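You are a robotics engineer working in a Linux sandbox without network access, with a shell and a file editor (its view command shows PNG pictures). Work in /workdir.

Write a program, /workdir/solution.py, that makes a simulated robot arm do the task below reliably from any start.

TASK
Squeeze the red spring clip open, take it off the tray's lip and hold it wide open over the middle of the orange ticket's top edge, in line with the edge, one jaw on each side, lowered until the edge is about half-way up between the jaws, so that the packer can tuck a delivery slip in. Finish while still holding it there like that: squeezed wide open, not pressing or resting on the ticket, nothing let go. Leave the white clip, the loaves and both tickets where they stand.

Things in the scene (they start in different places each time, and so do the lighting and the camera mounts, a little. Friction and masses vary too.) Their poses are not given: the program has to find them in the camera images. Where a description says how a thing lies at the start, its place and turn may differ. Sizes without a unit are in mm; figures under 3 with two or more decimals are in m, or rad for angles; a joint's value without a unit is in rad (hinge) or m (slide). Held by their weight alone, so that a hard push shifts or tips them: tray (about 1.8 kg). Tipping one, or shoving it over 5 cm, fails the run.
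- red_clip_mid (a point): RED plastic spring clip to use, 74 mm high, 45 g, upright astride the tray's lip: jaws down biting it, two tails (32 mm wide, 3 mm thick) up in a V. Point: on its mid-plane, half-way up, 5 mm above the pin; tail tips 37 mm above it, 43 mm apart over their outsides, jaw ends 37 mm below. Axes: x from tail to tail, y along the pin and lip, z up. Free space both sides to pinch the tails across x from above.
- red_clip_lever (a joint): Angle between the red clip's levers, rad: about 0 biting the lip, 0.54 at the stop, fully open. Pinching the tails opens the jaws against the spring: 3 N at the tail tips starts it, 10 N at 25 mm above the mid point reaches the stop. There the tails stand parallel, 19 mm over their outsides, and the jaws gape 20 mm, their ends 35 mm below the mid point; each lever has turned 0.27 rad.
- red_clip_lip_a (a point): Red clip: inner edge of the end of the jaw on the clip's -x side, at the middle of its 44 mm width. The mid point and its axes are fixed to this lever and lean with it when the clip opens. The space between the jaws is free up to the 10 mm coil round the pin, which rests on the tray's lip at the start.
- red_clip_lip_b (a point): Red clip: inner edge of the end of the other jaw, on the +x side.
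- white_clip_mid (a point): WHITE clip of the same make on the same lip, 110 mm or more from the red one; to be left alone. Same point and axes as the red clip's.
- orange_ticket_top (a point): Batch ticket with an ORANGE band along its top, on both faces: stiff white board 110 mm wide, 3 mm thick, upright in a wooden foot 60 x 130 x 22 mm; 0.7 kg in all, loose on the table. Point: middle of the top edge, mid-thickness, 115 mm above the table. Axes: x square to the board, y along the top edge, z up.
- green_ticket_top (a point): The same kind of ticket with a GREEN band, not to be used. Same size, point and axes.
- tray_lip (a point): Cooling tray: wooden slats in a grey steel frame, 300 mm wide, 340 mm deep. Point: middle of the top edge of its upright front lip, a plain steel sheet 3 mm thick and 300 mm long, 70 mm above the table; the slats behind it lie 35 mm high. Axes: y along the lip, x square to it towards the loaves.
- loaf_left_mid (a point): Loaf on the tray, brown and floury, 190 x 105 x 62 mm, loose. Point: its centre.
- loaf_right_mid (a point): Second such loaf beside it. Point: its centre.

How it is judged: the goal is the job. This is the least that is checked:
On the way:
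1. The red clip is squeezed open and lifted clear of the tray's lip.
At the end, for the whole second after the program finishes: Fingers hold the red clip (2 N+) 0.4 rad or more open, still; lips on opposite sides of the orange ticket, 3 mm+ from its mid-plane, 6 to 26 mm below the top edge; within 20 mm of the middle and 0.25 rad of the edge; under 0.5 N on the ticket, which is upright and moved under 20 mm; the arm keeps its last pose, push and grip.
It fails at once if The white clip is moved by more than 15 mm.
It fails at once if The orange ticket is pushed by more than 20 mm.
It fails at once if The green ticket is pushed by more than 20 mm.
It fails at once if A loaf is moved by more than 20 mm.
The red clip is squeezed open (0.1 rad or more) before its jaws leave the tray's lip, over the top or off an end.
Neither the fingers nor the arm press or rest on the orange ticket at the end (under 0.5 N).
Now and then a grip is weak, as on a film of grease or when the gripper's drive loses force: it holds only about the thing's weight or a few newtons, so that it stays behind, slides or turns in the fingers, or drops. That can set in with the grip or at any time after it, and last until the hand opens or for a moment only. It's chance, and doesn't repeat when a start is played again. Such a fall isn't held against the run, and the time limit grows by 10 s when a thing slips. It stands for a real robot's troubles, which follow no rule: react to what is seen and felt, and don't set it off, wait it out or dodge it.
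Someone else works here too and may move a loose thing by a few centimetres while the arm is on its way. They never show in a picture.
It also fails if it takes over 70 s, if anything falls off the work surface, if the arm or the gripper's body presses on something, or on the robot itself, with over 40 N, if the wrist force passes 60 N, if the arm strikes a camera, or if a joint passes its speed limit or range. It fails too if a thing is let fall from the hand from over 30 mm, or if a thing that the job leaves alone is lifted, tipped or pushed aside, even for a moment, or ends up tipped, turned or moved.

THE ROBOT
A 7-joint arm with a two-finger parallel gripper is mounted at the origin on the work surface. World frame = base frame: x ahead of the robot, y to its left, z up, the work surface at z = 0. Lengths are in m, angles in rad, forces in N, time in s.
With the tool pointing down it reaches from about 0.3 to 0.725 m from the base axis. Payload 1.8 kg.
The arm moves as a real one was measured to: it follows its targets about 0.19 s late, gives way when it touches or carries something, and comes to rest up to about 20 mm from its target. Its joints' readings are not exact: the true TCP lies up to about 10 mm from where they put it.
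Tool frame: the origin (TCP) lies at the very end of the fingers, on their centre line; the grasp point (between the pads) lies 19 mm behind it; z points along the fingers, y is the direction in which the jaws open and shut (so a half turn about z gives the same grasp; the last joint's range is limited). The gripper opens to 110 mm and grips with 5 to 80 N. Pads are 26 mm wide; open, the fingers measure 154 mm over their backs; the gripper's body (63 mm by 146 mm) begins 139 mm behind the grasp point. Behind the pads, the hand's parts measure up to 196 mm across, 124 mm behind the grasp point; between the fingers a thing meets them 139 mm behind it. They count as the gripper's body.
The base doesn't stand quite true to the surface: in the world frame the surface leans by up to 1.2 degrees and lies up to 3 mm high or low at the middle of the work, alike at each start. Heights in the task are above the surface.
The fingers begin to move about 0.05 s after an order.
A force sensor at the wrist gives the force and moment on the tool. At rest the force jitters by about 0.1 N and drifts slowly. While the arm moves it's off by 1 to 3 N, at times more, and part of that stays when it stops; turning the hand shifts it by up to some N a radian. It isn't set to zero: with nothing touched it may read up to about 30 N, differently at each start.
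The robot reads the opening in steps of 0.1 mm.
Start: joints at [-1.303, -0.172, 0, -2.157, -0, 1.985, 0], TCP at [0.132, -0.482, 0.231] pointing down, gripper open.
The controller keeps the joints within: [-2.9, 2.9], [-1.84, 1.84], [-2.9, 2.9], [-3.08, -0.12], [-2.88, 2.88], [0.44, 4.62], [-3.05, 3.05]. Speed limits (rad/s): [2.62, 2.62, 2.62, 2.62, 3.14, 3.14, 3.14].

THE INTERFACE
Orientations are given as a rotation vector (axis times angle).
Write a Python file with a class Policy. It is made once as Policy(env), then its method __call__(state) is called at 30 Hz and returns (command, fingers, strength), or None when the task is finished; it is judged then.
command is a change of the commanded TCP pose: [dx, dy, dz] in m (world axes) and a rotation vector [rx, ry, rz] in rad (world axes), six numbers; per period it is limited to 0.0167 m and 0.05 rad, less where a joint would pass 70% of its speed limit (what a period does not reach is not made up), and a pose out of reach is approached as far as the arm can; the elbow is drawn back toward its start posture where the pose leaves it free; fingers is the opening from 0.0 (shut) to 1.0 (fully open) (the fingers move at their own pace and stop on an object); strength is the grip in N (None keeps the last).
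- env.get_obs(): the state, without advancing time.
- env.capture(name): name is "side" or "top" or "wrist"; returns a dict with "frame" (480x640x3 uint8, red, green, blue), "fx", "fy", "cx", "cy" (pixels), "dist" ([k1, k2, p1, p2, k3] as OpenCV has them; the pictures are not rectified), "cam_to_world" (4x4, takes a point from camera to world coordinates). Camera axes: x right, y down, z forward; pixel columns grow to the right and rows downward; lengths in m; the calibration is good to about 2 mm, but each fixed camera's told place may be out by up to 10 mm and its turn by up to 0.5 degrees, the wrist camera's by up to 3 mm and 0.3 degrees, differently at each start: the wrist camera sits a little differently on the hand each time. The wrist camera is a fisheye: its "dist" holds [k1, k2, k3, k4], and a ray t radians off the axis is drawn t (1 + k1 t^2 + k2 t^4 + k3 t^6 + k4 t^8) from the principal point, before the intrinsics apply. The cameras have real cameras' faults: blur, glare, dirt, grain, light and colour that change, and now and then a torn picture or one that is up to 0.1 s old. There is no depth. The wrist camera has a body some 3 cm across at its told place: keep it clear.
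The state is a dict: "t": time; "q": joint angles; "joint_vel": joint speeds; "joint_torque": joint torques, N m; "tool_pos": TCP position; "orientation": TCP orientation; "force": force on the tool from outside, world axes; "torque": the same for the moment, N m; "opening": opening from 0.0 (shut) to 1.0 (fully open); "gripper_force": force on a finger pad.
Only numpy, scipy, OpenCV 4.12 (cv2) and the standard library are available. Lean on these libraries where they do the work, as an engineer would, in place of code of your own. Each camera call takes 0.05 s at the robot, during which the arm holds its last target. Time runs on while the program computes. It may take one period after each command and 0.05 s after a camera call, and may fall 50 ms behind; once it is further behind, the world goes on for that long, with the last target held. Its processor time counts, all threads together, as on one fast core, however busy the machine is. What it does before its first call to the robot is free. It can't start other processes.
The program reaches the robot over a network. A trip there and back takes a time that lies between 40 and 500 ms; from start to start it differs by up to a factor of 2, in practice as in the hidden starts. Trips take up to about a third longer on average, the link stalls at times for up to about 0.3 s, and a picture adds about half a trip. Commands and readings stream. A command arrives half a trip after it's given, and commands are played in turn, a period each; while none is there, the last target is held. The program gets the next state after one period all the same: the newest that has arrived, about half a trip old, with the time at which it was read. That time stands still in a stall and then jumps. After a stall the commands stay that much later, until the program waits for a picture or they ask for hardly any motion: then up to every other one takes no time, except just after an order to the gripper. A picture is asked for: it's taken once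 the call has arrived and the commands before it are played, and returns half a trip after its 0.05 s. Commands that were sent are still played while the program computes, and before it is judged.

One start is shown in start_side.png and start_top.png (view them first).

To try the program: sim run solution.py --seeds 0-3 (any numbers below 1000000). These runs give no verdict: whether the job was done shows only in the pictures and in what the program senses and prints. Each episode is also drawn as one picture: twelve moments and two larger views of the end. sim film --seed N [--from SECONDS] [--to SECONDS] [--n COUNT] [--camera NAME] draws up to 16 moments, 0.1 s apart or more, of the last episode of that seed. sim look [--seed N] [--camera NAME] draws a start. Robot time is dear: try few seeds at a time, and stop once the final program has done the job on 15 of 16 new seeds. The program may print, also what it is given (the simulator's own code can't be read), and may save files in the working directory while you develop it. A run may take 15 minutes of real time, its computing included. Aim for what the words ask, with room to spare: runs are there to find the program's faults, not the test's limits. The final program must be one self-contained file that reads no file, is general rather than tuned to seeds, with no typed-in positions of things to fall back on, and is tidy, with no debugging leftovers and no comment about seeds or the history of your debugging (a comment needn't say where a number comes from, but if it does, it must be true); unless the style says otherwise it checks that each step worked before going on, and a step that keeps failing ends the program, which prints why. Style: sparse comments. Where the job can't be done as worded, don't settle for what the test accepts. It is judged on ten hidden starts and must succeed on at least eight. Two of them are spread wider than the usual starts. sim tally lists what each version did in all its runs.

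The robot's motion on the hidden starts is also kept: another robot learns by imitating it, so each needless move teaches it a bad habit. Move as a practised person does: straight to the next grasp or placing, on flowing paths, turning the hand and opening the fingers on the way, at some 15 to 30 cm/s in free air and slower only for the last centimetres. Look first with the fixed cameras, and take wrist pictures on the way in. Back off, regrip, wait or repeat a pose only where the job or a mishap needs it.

View /workdir/start_side.png

View /workdir/start_top.png

```bash
cd /workdir; ls -la; sim --help; sim run --help; sim look --help; sim film --help; nproc; python3 -c "import cv2,scipy,numpy;print(cv2.__version__,scipy.__version__,numpy.__version__)"; python3 -c "import matplotlib"
```

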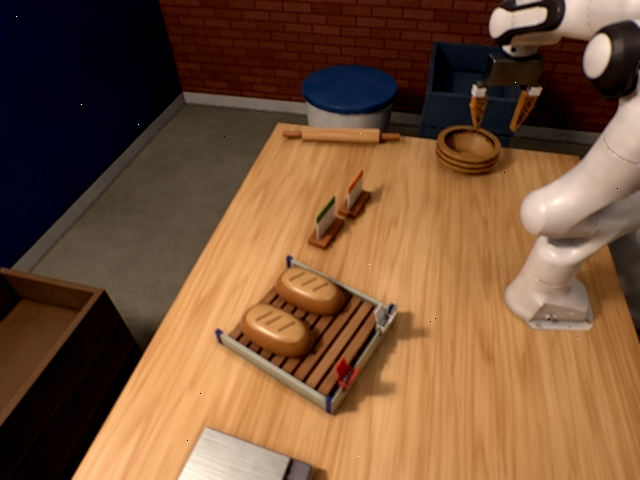

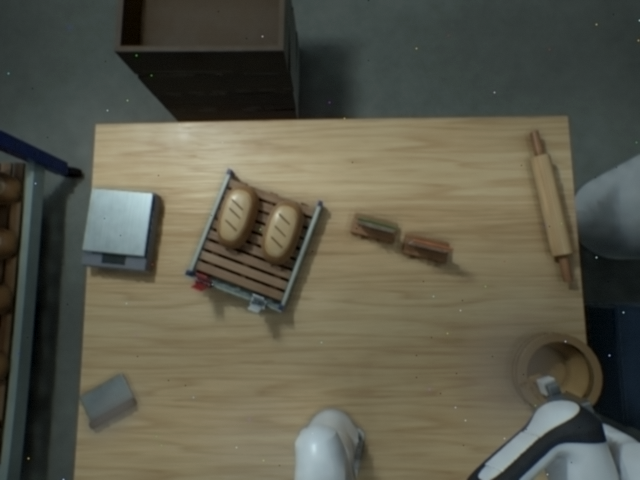

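```text
total 712
drwxr-xr-x  3 agent agent   4096 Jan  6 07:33 .
drwxr-xr-x 23 root  root    4096 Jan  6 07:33 ..
drwxr-xr-x  2 agent agent   4096 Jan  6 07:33 pics
-rw-r--r--  1 agent agent 408823 Jan  1  1970 start_side.png
-rw-r--r--  1 agent agent 304868 Jan  1  1970 start_top.png
usage: sim [-h] {run,look,film,tally} ...

positional arguments:
  {run,look,film,tally}

options:
  -h, --help            show this help message and exit
usage: sim run [-h] [--seeds SEEDS] [--film] program

positional arguments:
  program

options:
  -h, --help     show this help message and exit
  --seeds SEEDS
  --film
usage: sim look [-h] [--seed SEED] [--camera CAMERA]

options:
  -h, --help       show this help message and exit
  --seed SEED
  --camera CAMERA
usage: sim film [-h] [--seed SEED] [--from START] [--to STOP] [--n N]
                [--camera CAMERA]

options:
  -h, --help       show this help message and exit
  --seed SEED
  --from START
  --to STOP
  --n N
  --camera CAMERA
4
4.12.0 1.16.1 2.3.5
Traceback (most recent call last):
  File "<string>", line 1, in <module>
    import matplotlib
ModuleNotFoundError: No module named 'matplotlib'
```

```bash
cd /workdir; for s in 0 1; do sim look --seed $s; done; sim look --seed 0 --camera wrist; ls pics; sim tally
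```

```text
picture: /workdir/pics/look_1.png
picture: /workdir/pics/look_2.png
picture: /workdir/pics/look_3.png
look_1.png
look_2.png
look_3.png
no runs yet
```

View /workdir/pics/look_1.png

View /workdir/pics/look_2.png

View /workdir/pics/look_3.png

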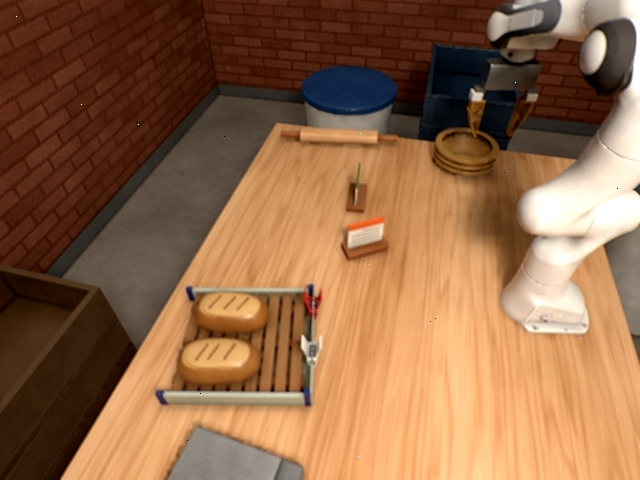

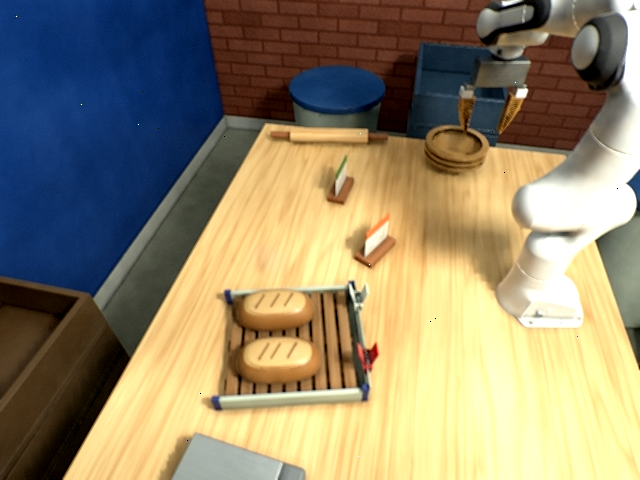

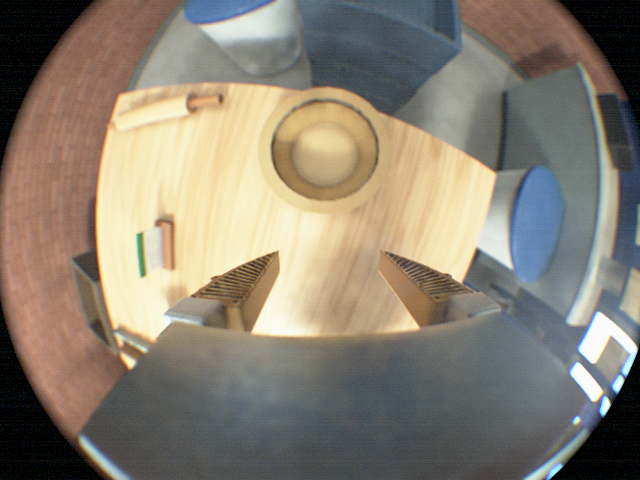

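```bash
cd /workdir; mkdir -p data dev; cat > dev/probe0.py <<'E'
import numpy as np, pickle, time, os
class Policy:
    def __init__(s, env):
        s.env=env; d={}
        d['obs']=env.get_obs()
        for n in ('top','side','wrist'):
            d[n]=env.capture(n); print(n, env.get_obs()['t'])
        np.set_printoptions(precision=4,suppress=True)
        print(d['obs'])
        for n in ('top','side','wrist'): print(n,{k:v for k,v in d[n].items() if k!='frame'})
        i=0
        while os.path.exists(f'/workdir/data/p0_{i}.pkl'): i+=1
        pickle.dump(d,open(f'/workdir/data/p0_{i}.pkl','wb'))
    def __call__(s,st): return None
E
time sim run dev/probe0.py --seeds 0-1; ls data pics
```

```text
seed 0: ran (2.23 s)
  peaks (forces smoothed over 0.04 s; joint_speed as a share of its limit): {'wrist_N': 0.06, 'joint_speed': 0.0}
  printed:
    top 0.2
    side 0.5583
    wrist 0.8333
    {'t': 0.0, 'q': array([-1.303 , -0.1666,  0.    , -2.1566, -0.    ,  1.9853,  0.    ]), 'joint_vel': array([-0.0022, -0.0017, -0.0019, -0.0004,  0.0008,  0.003 ,  0.0009]), 'joint_torque': array([  0.3914, -28.3953,   0.3449,  25.4371,   0.7624,   2.7015,
             0.051 ]), 'tool_pos': array([ 0.1322, -0.4819,  0.2287]), 'orientation': array([-2.4958,  1.9033,  0.0058]), 'force': array([  5.507 ,  10.7741, -18.0587]), 'torque': array([ 0.3511, -0.0111,  0.0979]), 'gripper_force': 0.0, 'opening': 0.9998552036199095}
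    top {'fx': 422.91999999999996, 'fy': 422.91999999999996, 'cx': 319.5, 'cy': 239.5, 'dist': array([-0.05,  0.06,  0.  ,  0.  ,  0.  ]), 'cam_to_world': array([[ 0.0083, -0.9927,  0.1207,  0.4201],
           [-0.9998, -0.0101, -0.0144,  0.0233],
           [ 0.0155, -0.1205, -0.9926,  1.2613],
           [ 0.    ,  0.    ,  0.    ,  1.    ]])}
    side {'fx': 432.1133333333333, 'fy': 431.56666666666666, 'cx': 324.15333333333336, 'cy': 239.78666666666666, 'dist': array([-0.0562,  0.0644,  0.0006,  0.0008, -0.0208]), 'cam_to_world': array([[-0.9724, -0.1739,  0.1557,  0.378 ],
           [-0.233 ,  0.6822, -0.693 ,  0.8108],
           [ 0.0143, -0.7101, -0.7039,  0.9241],
           [ 0.    ,  0.    ,  0.    ,  1.    ]])}
    wrist {'fx': 213.0, 'fy': 213.1, 'cx': 319.5, 'cy': 239.5, 'dist': array([-0.0129, -0.0052,  0.    ,  0.    ]), 'cam_to_world': array([[-0.9646, -0.2578, -0.0561,  0.1599],
           [-0.2639,  0.9419,  0.2079, -0.5477],
           [-0.0008,  0.2153, -0.9765,  0.4493],
           [ 0.    ,  0.    ,  0.    ,  1.    ]])}
seed 1: ran (2.13 s)
  peaks (forces smoothed over 0.04 s; joint_speed as a share of its limit): {'wrist_N': 0.06, 'joint_speed': 0.0}
  printed:
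    top 0.1917
    side 0.4917
    wrist 0.75
    {'t': 0.0, 'q': array([-1.303 , -0.1666, -0.    , -2.1566,  0.    ,  1.9853, -0.    ]), 'joint_vel': array([-0.0019, -0.0009,  0.002 ,  0.0013,  0.001 ,  0.0014,  0.0015]), 'joint_torque': array([  0.3963, -28.3587,   0.3624,  25.4806,   0.7949,   2.7155,
             0.0504]), 'tool_pos': array([ 0.1322, -0.4819,  0.2287]), 'orientation': array([-2.4959,  1.9033,  0.0058]), 'force': array([  1.6569, -10.136 ,  -4.653 ]), 'torque': array([ 0.0266, -0.0201,  0.0316]), 'gripper_force': 0.0, 'opening': 0.9998552036199095}
    top {'fx': 422.91999999999996, 'fy': 422.91999999999996, 'cx': 319.5, 'cy': 239.5, 'dist': array([-0.05,  0.06,  0.  ,  0.  ,  0.  ]), 'cam_to_world': array([[ 0.0147, -0.992 ,  0.1254,  0.4143],
           [-0.9991, -0.0195, -0.037 ,  0.0451],
           [ 0.0392, -0.1247, -0.9914,  1.2397],
           [ 0.    ,  0.    ,  0.    ,  1.    ]])}
    side {'fx': 432.1133333333333, 'fy': 431.56666666666666, 'cx': 324.15333333333336, 'cy': 239.78666666666666, 'dist': array([-0.0562,  0.0644,  0.0006,  0.0008, -0.0208]), 'cam_to_world': array([[-0.9805, -0.1471,  0.13  ,  0.3945],
           [-0.1958,  0.6844, -0.7023,  0.8078],
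           [ 0.0144, -0.7141, -0.6999,  0.9203],
           [ 0.    ,  0.    ,  0.    ,  1.    ]])}
    wrist {'fx': 213.0, 'fy': 213.1, 'cx': 319.5, 'cy': 239.5, 'dist': array([-0.0129, -0.0052,  0.    ,  0.    ]), 'cam_to_world': array([[-0.9646, -0.2578, -0.0561,  0.1599],
           [-0.2639,  0.9419,  0.2079, -0.5477],
           [-0.0008,  0.2153, -0.9765,  0.4493],
           [ 0.    ,  0.    ,  0.    ,  1.    ]])}
2 run
data:
p0_0.pkl
p0_1.pkl

pics:
look_1.png
look_2.png
look_3.png

real	0m3.320s
user	0m0.023s
sys	0m0.008s
```

```bash
cd /workdir; mkdir -p looks; for s in $(seq 0 23); do for c in top side; do f=$(sim look --seed $s --camera $c | awk '{print $2}'); mv $f looks/${c}_$s.png; done; done
cat > dev/m.py <<'E'
import cv2,numpy as np,pickle
from scipy.spatial.transform import Rotation as R
np.set_printoptions(precision=4,suppress=True)
d=pickle.load(open('data/p0_0.pkl','rb'));o=d['obs']
T=np.eye(4);T[:3,:3]=R.from_rotvec(o['orientation']).as_matrix();T[:3,3]=o['tool_pos']
print(T);print(np.linalg.inv(T)@d['wrist']['cam_to_world'])
for c,crop in(('top',(slice(100,400),slice(100,540))),('side',(slice(130,470),slice(120,520)))):
    ims=[cv2.imread(f'looks/{c}_{s}.png')[crop] for s in range(24)]
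    cv2.imwrite(f'pics/m_{c}.png',np.vstack([np.hstack(ims[i*4:i*4+4]) for i in range(6)]))
E
python3 dev/m.py
```

View /workdir/pics/m_top.png

View /workdir/pics/m_side.png

```text
[[ 0.2646 -0.9644 -0.0012  0.1322]
 [-0.9643 -0.2646  0.0045 -0.4819]
 [-0.0047 -0.     -1.      0.2287]
 [ 0.      0.      0.      1.    ]]
[[-0.0008 -0.9775 -0.2108  0.0698]
 [ 1.     -0.0006 -0.0009 -0.0093]
 [ 0.0008 -0.2108  0.9775 -0.221 ]
 [ 0.      0.      0.      1.    ]]
```

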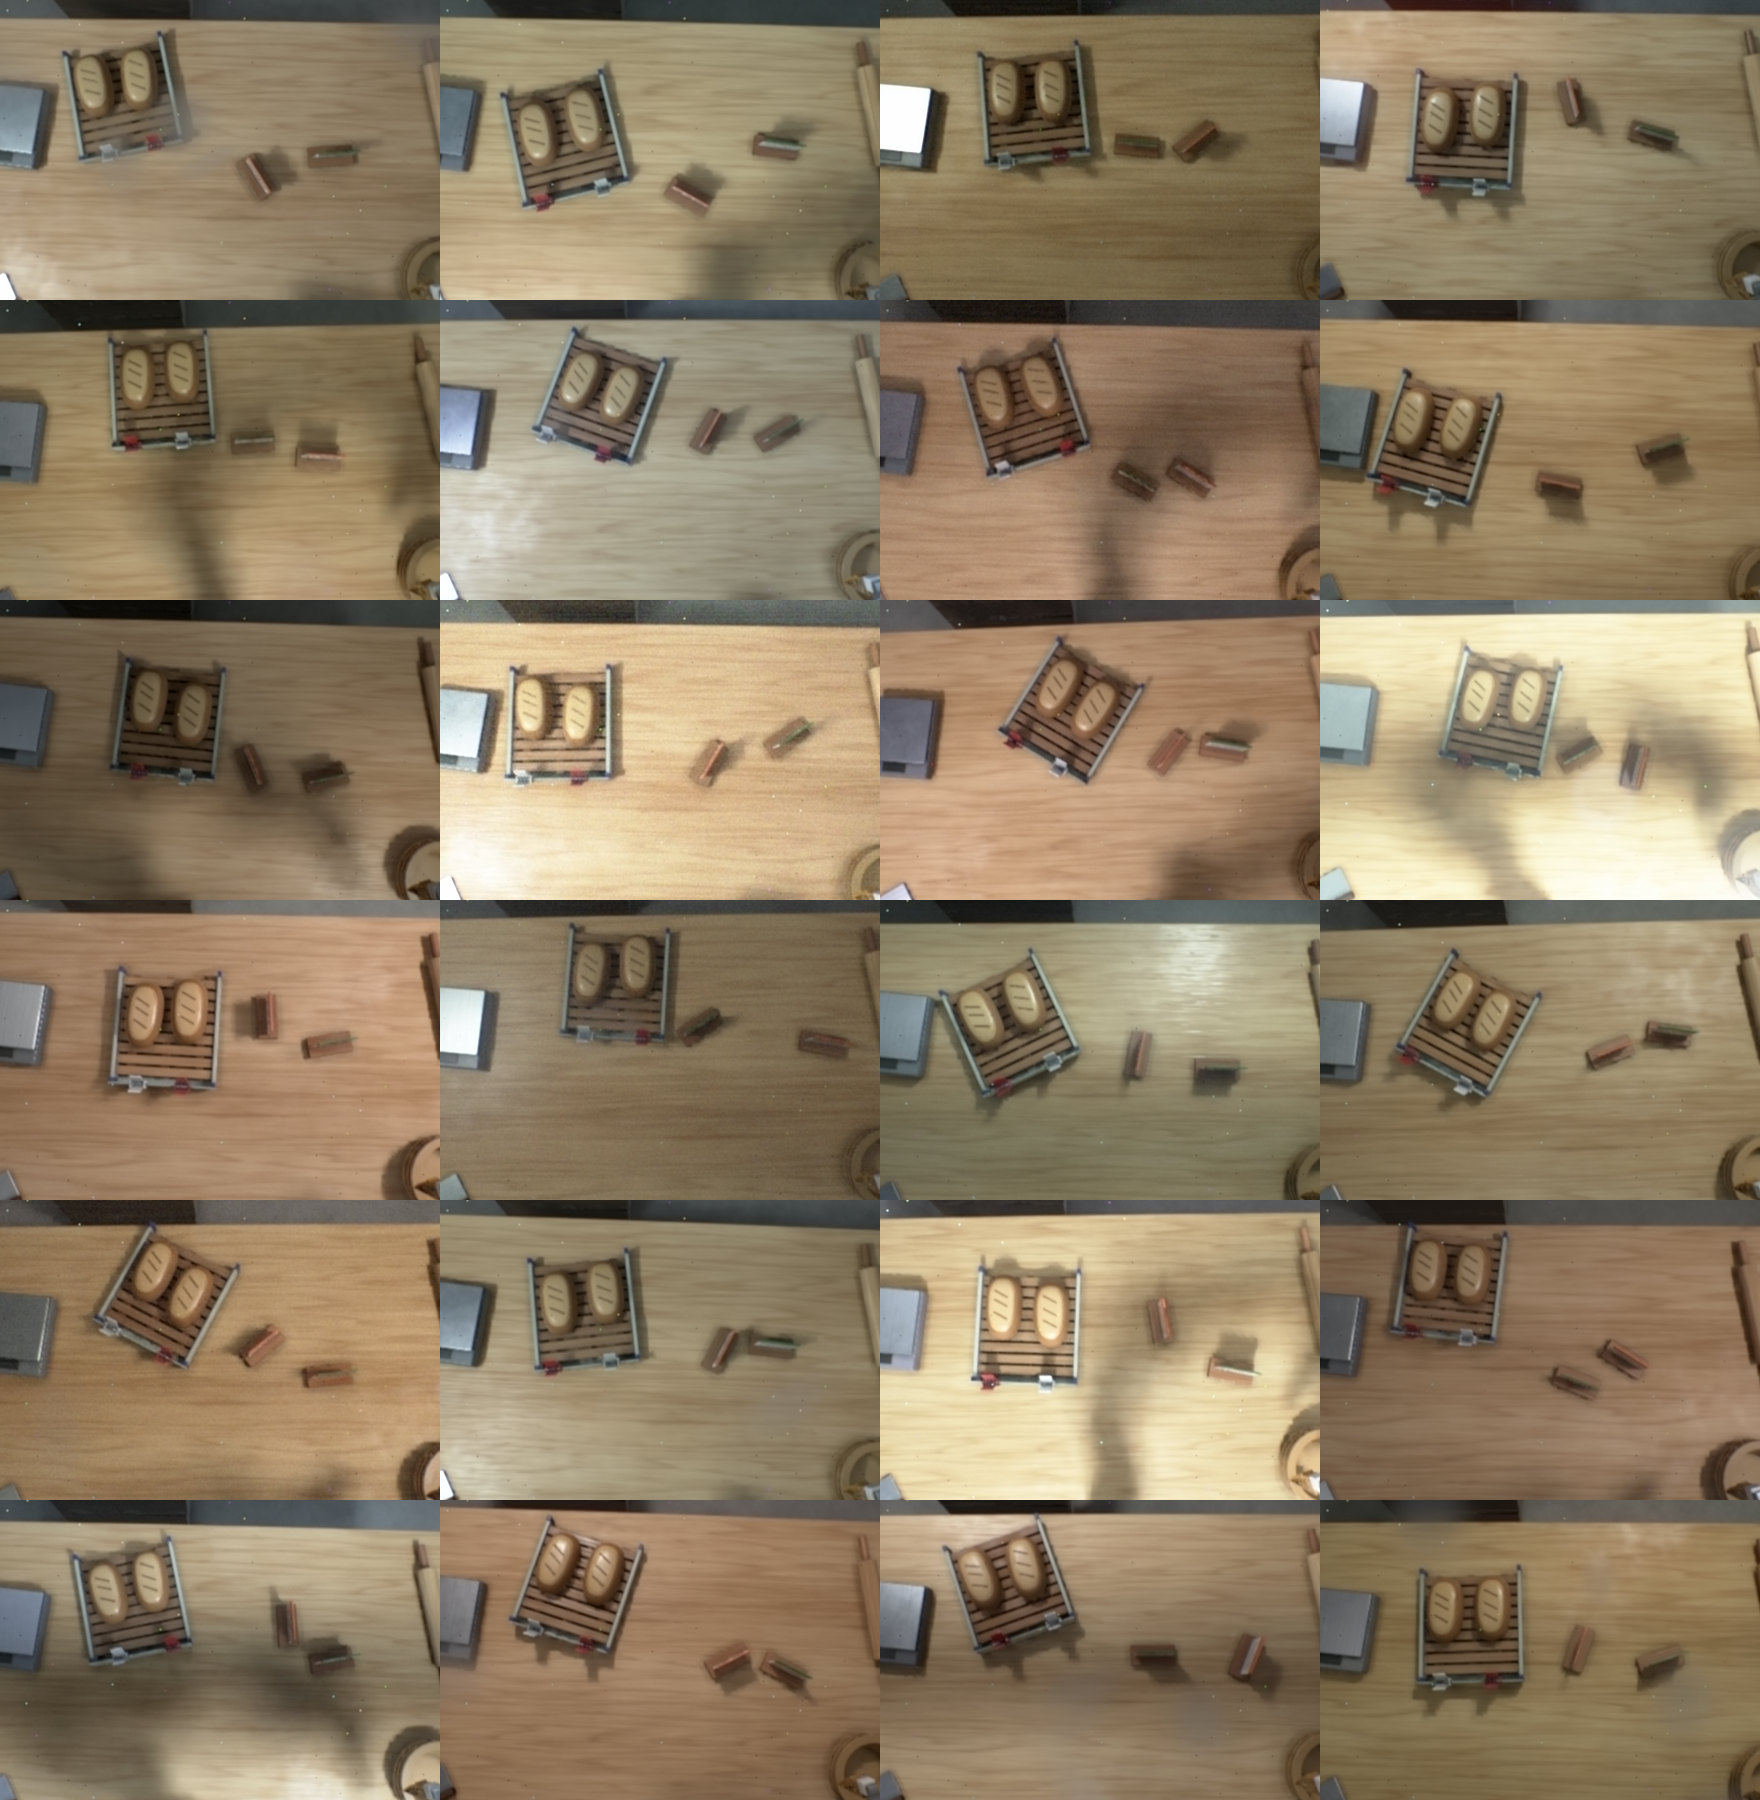

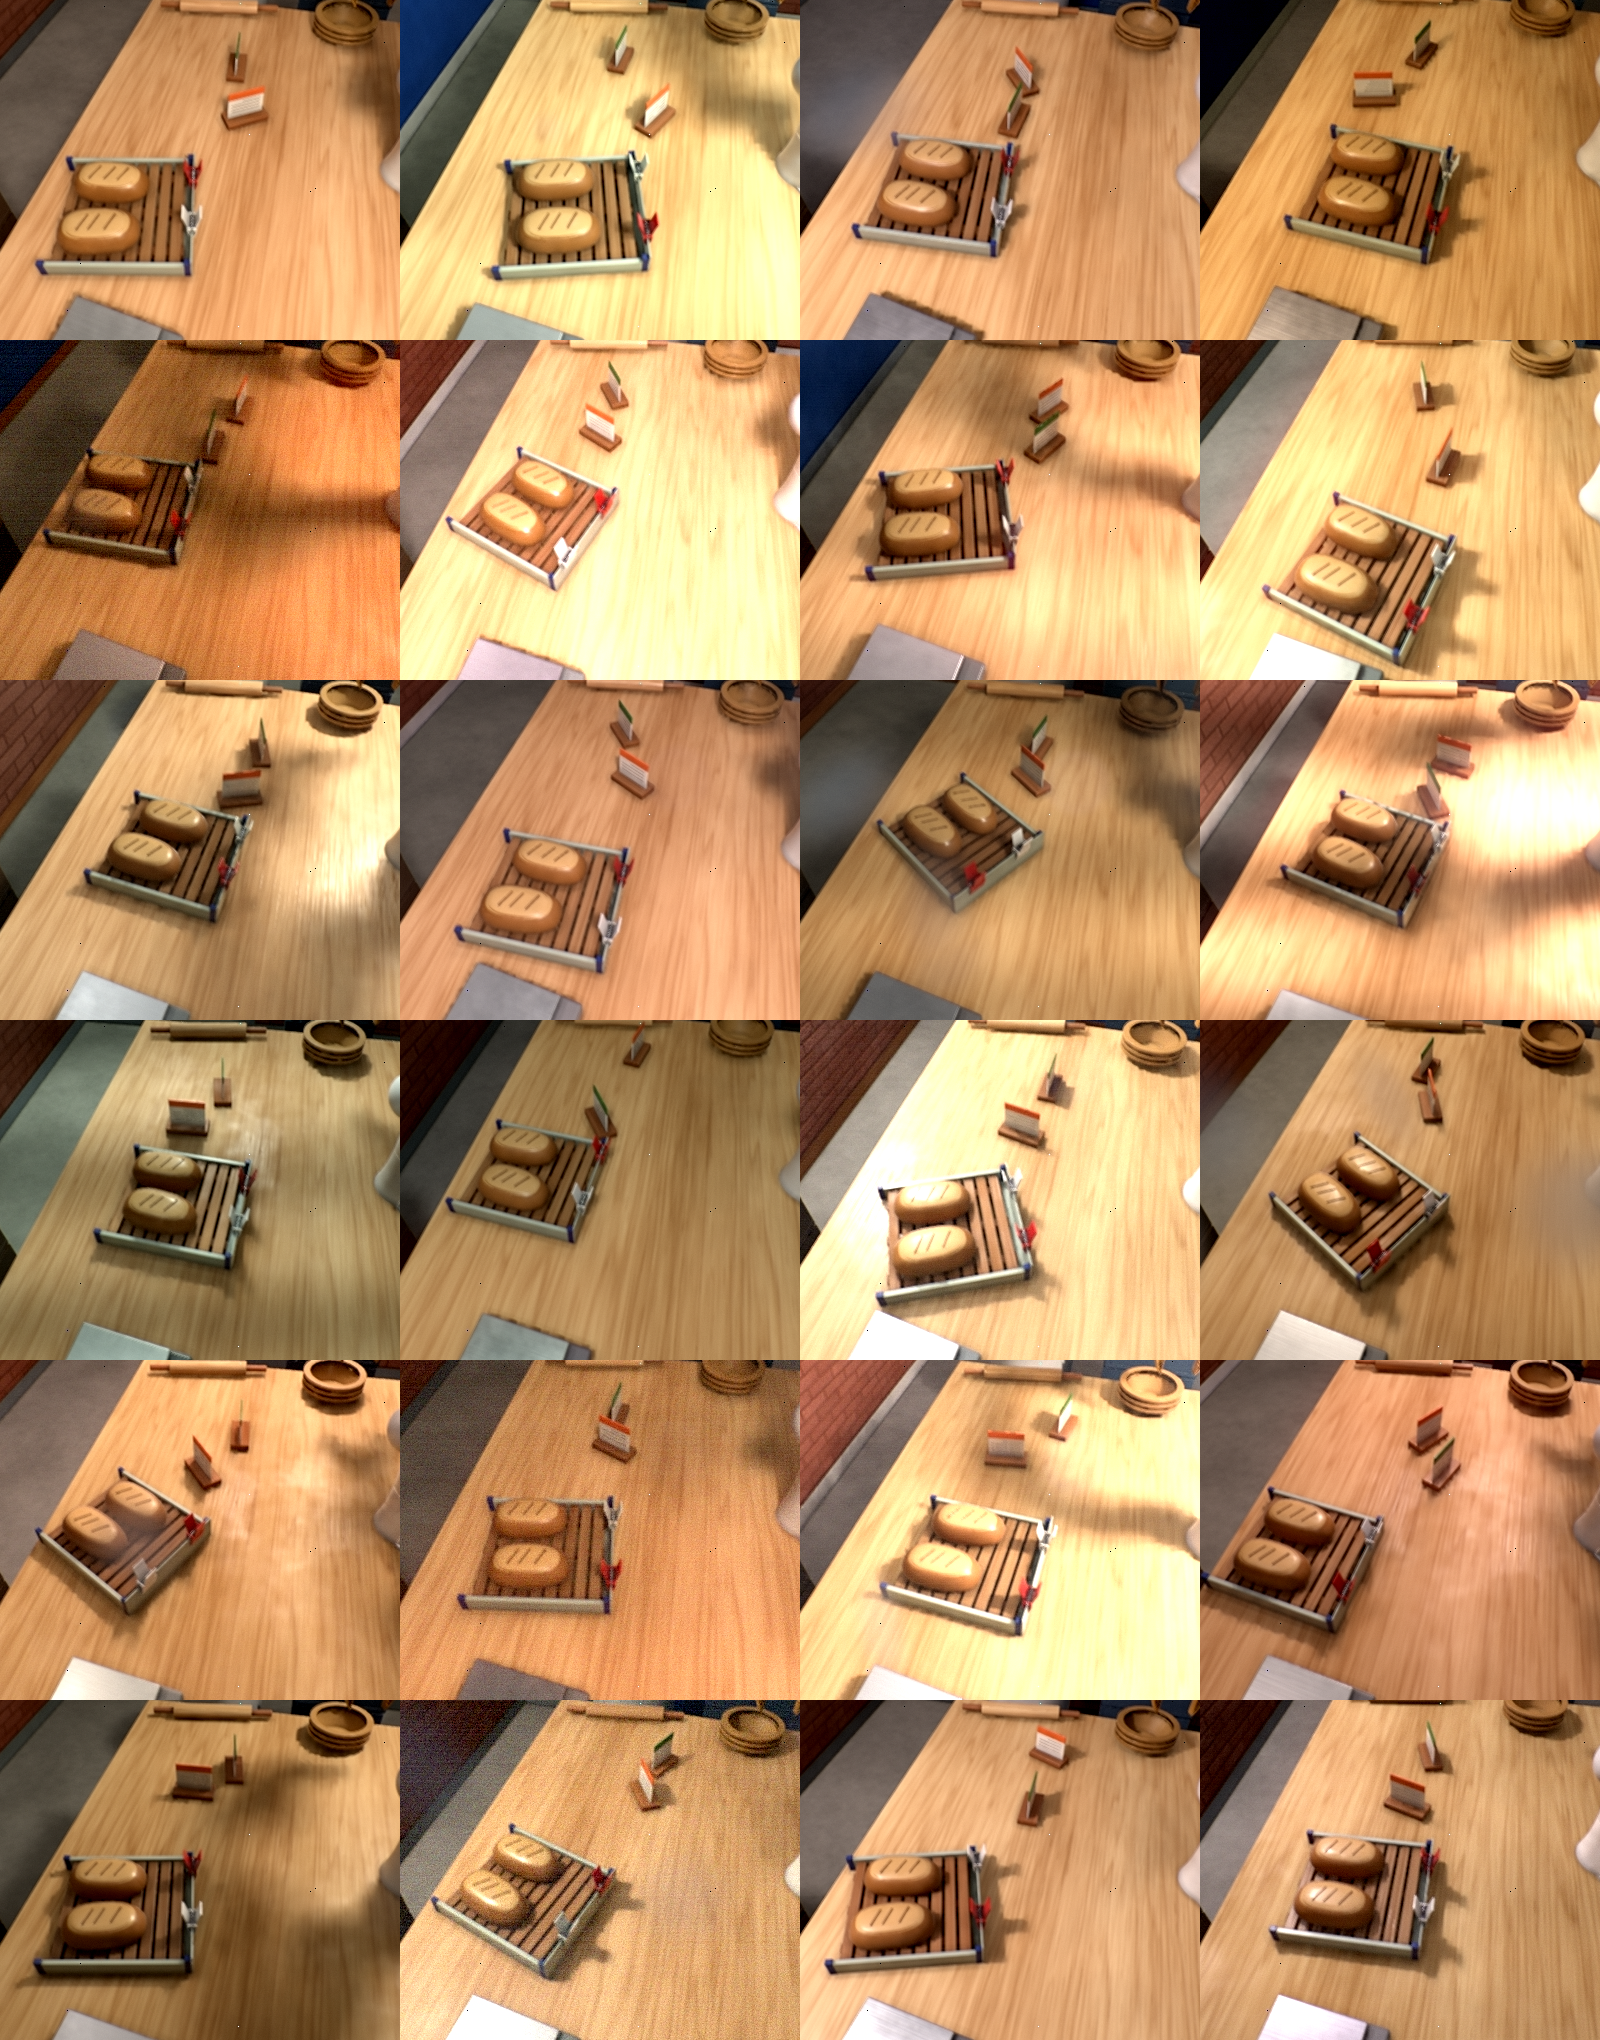

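```bash
cd /workdir; cat > dev/m2.py <<'E'
import cv2,numpy as np,pickle
d=pickle.load(open('data/p0_1.pkl','rb'))
def rect(c,z,x0=.3,x1=.95,y0=-.55,y1=.55,s=.00075):
    X,Y=np.meshgrid(np.arange(x1,x0,-s),np.arange(y1,y0,-s),indexing='ij')
    P=np.stack([X,Y,X*0+z],-1).reshape(-1,3);T=c['cam_to_world'];p=(P-T[:3,3])@T[:3,:3]
    K=np.array([[c['fx'],0,c['cx']],[0,c['fy'],c['cy']],[0,0,1]])
    uv=cv2.projectPoints(p,np.zeros(3),np.zeros(3),K,c['dist'])[0].reshape(*X.shape,2).astype('f4')
    return cv2.remap(c['frame'][...,::-1],uv,None,cv2.INTER_CUBIC)
cv2.imwrite('pics/a.png',np.vstack([rect(d['top'],.1),rect(d['side'],.1)]))
E
python3 dev/m2.py
```

View /workdir/pics/a.png

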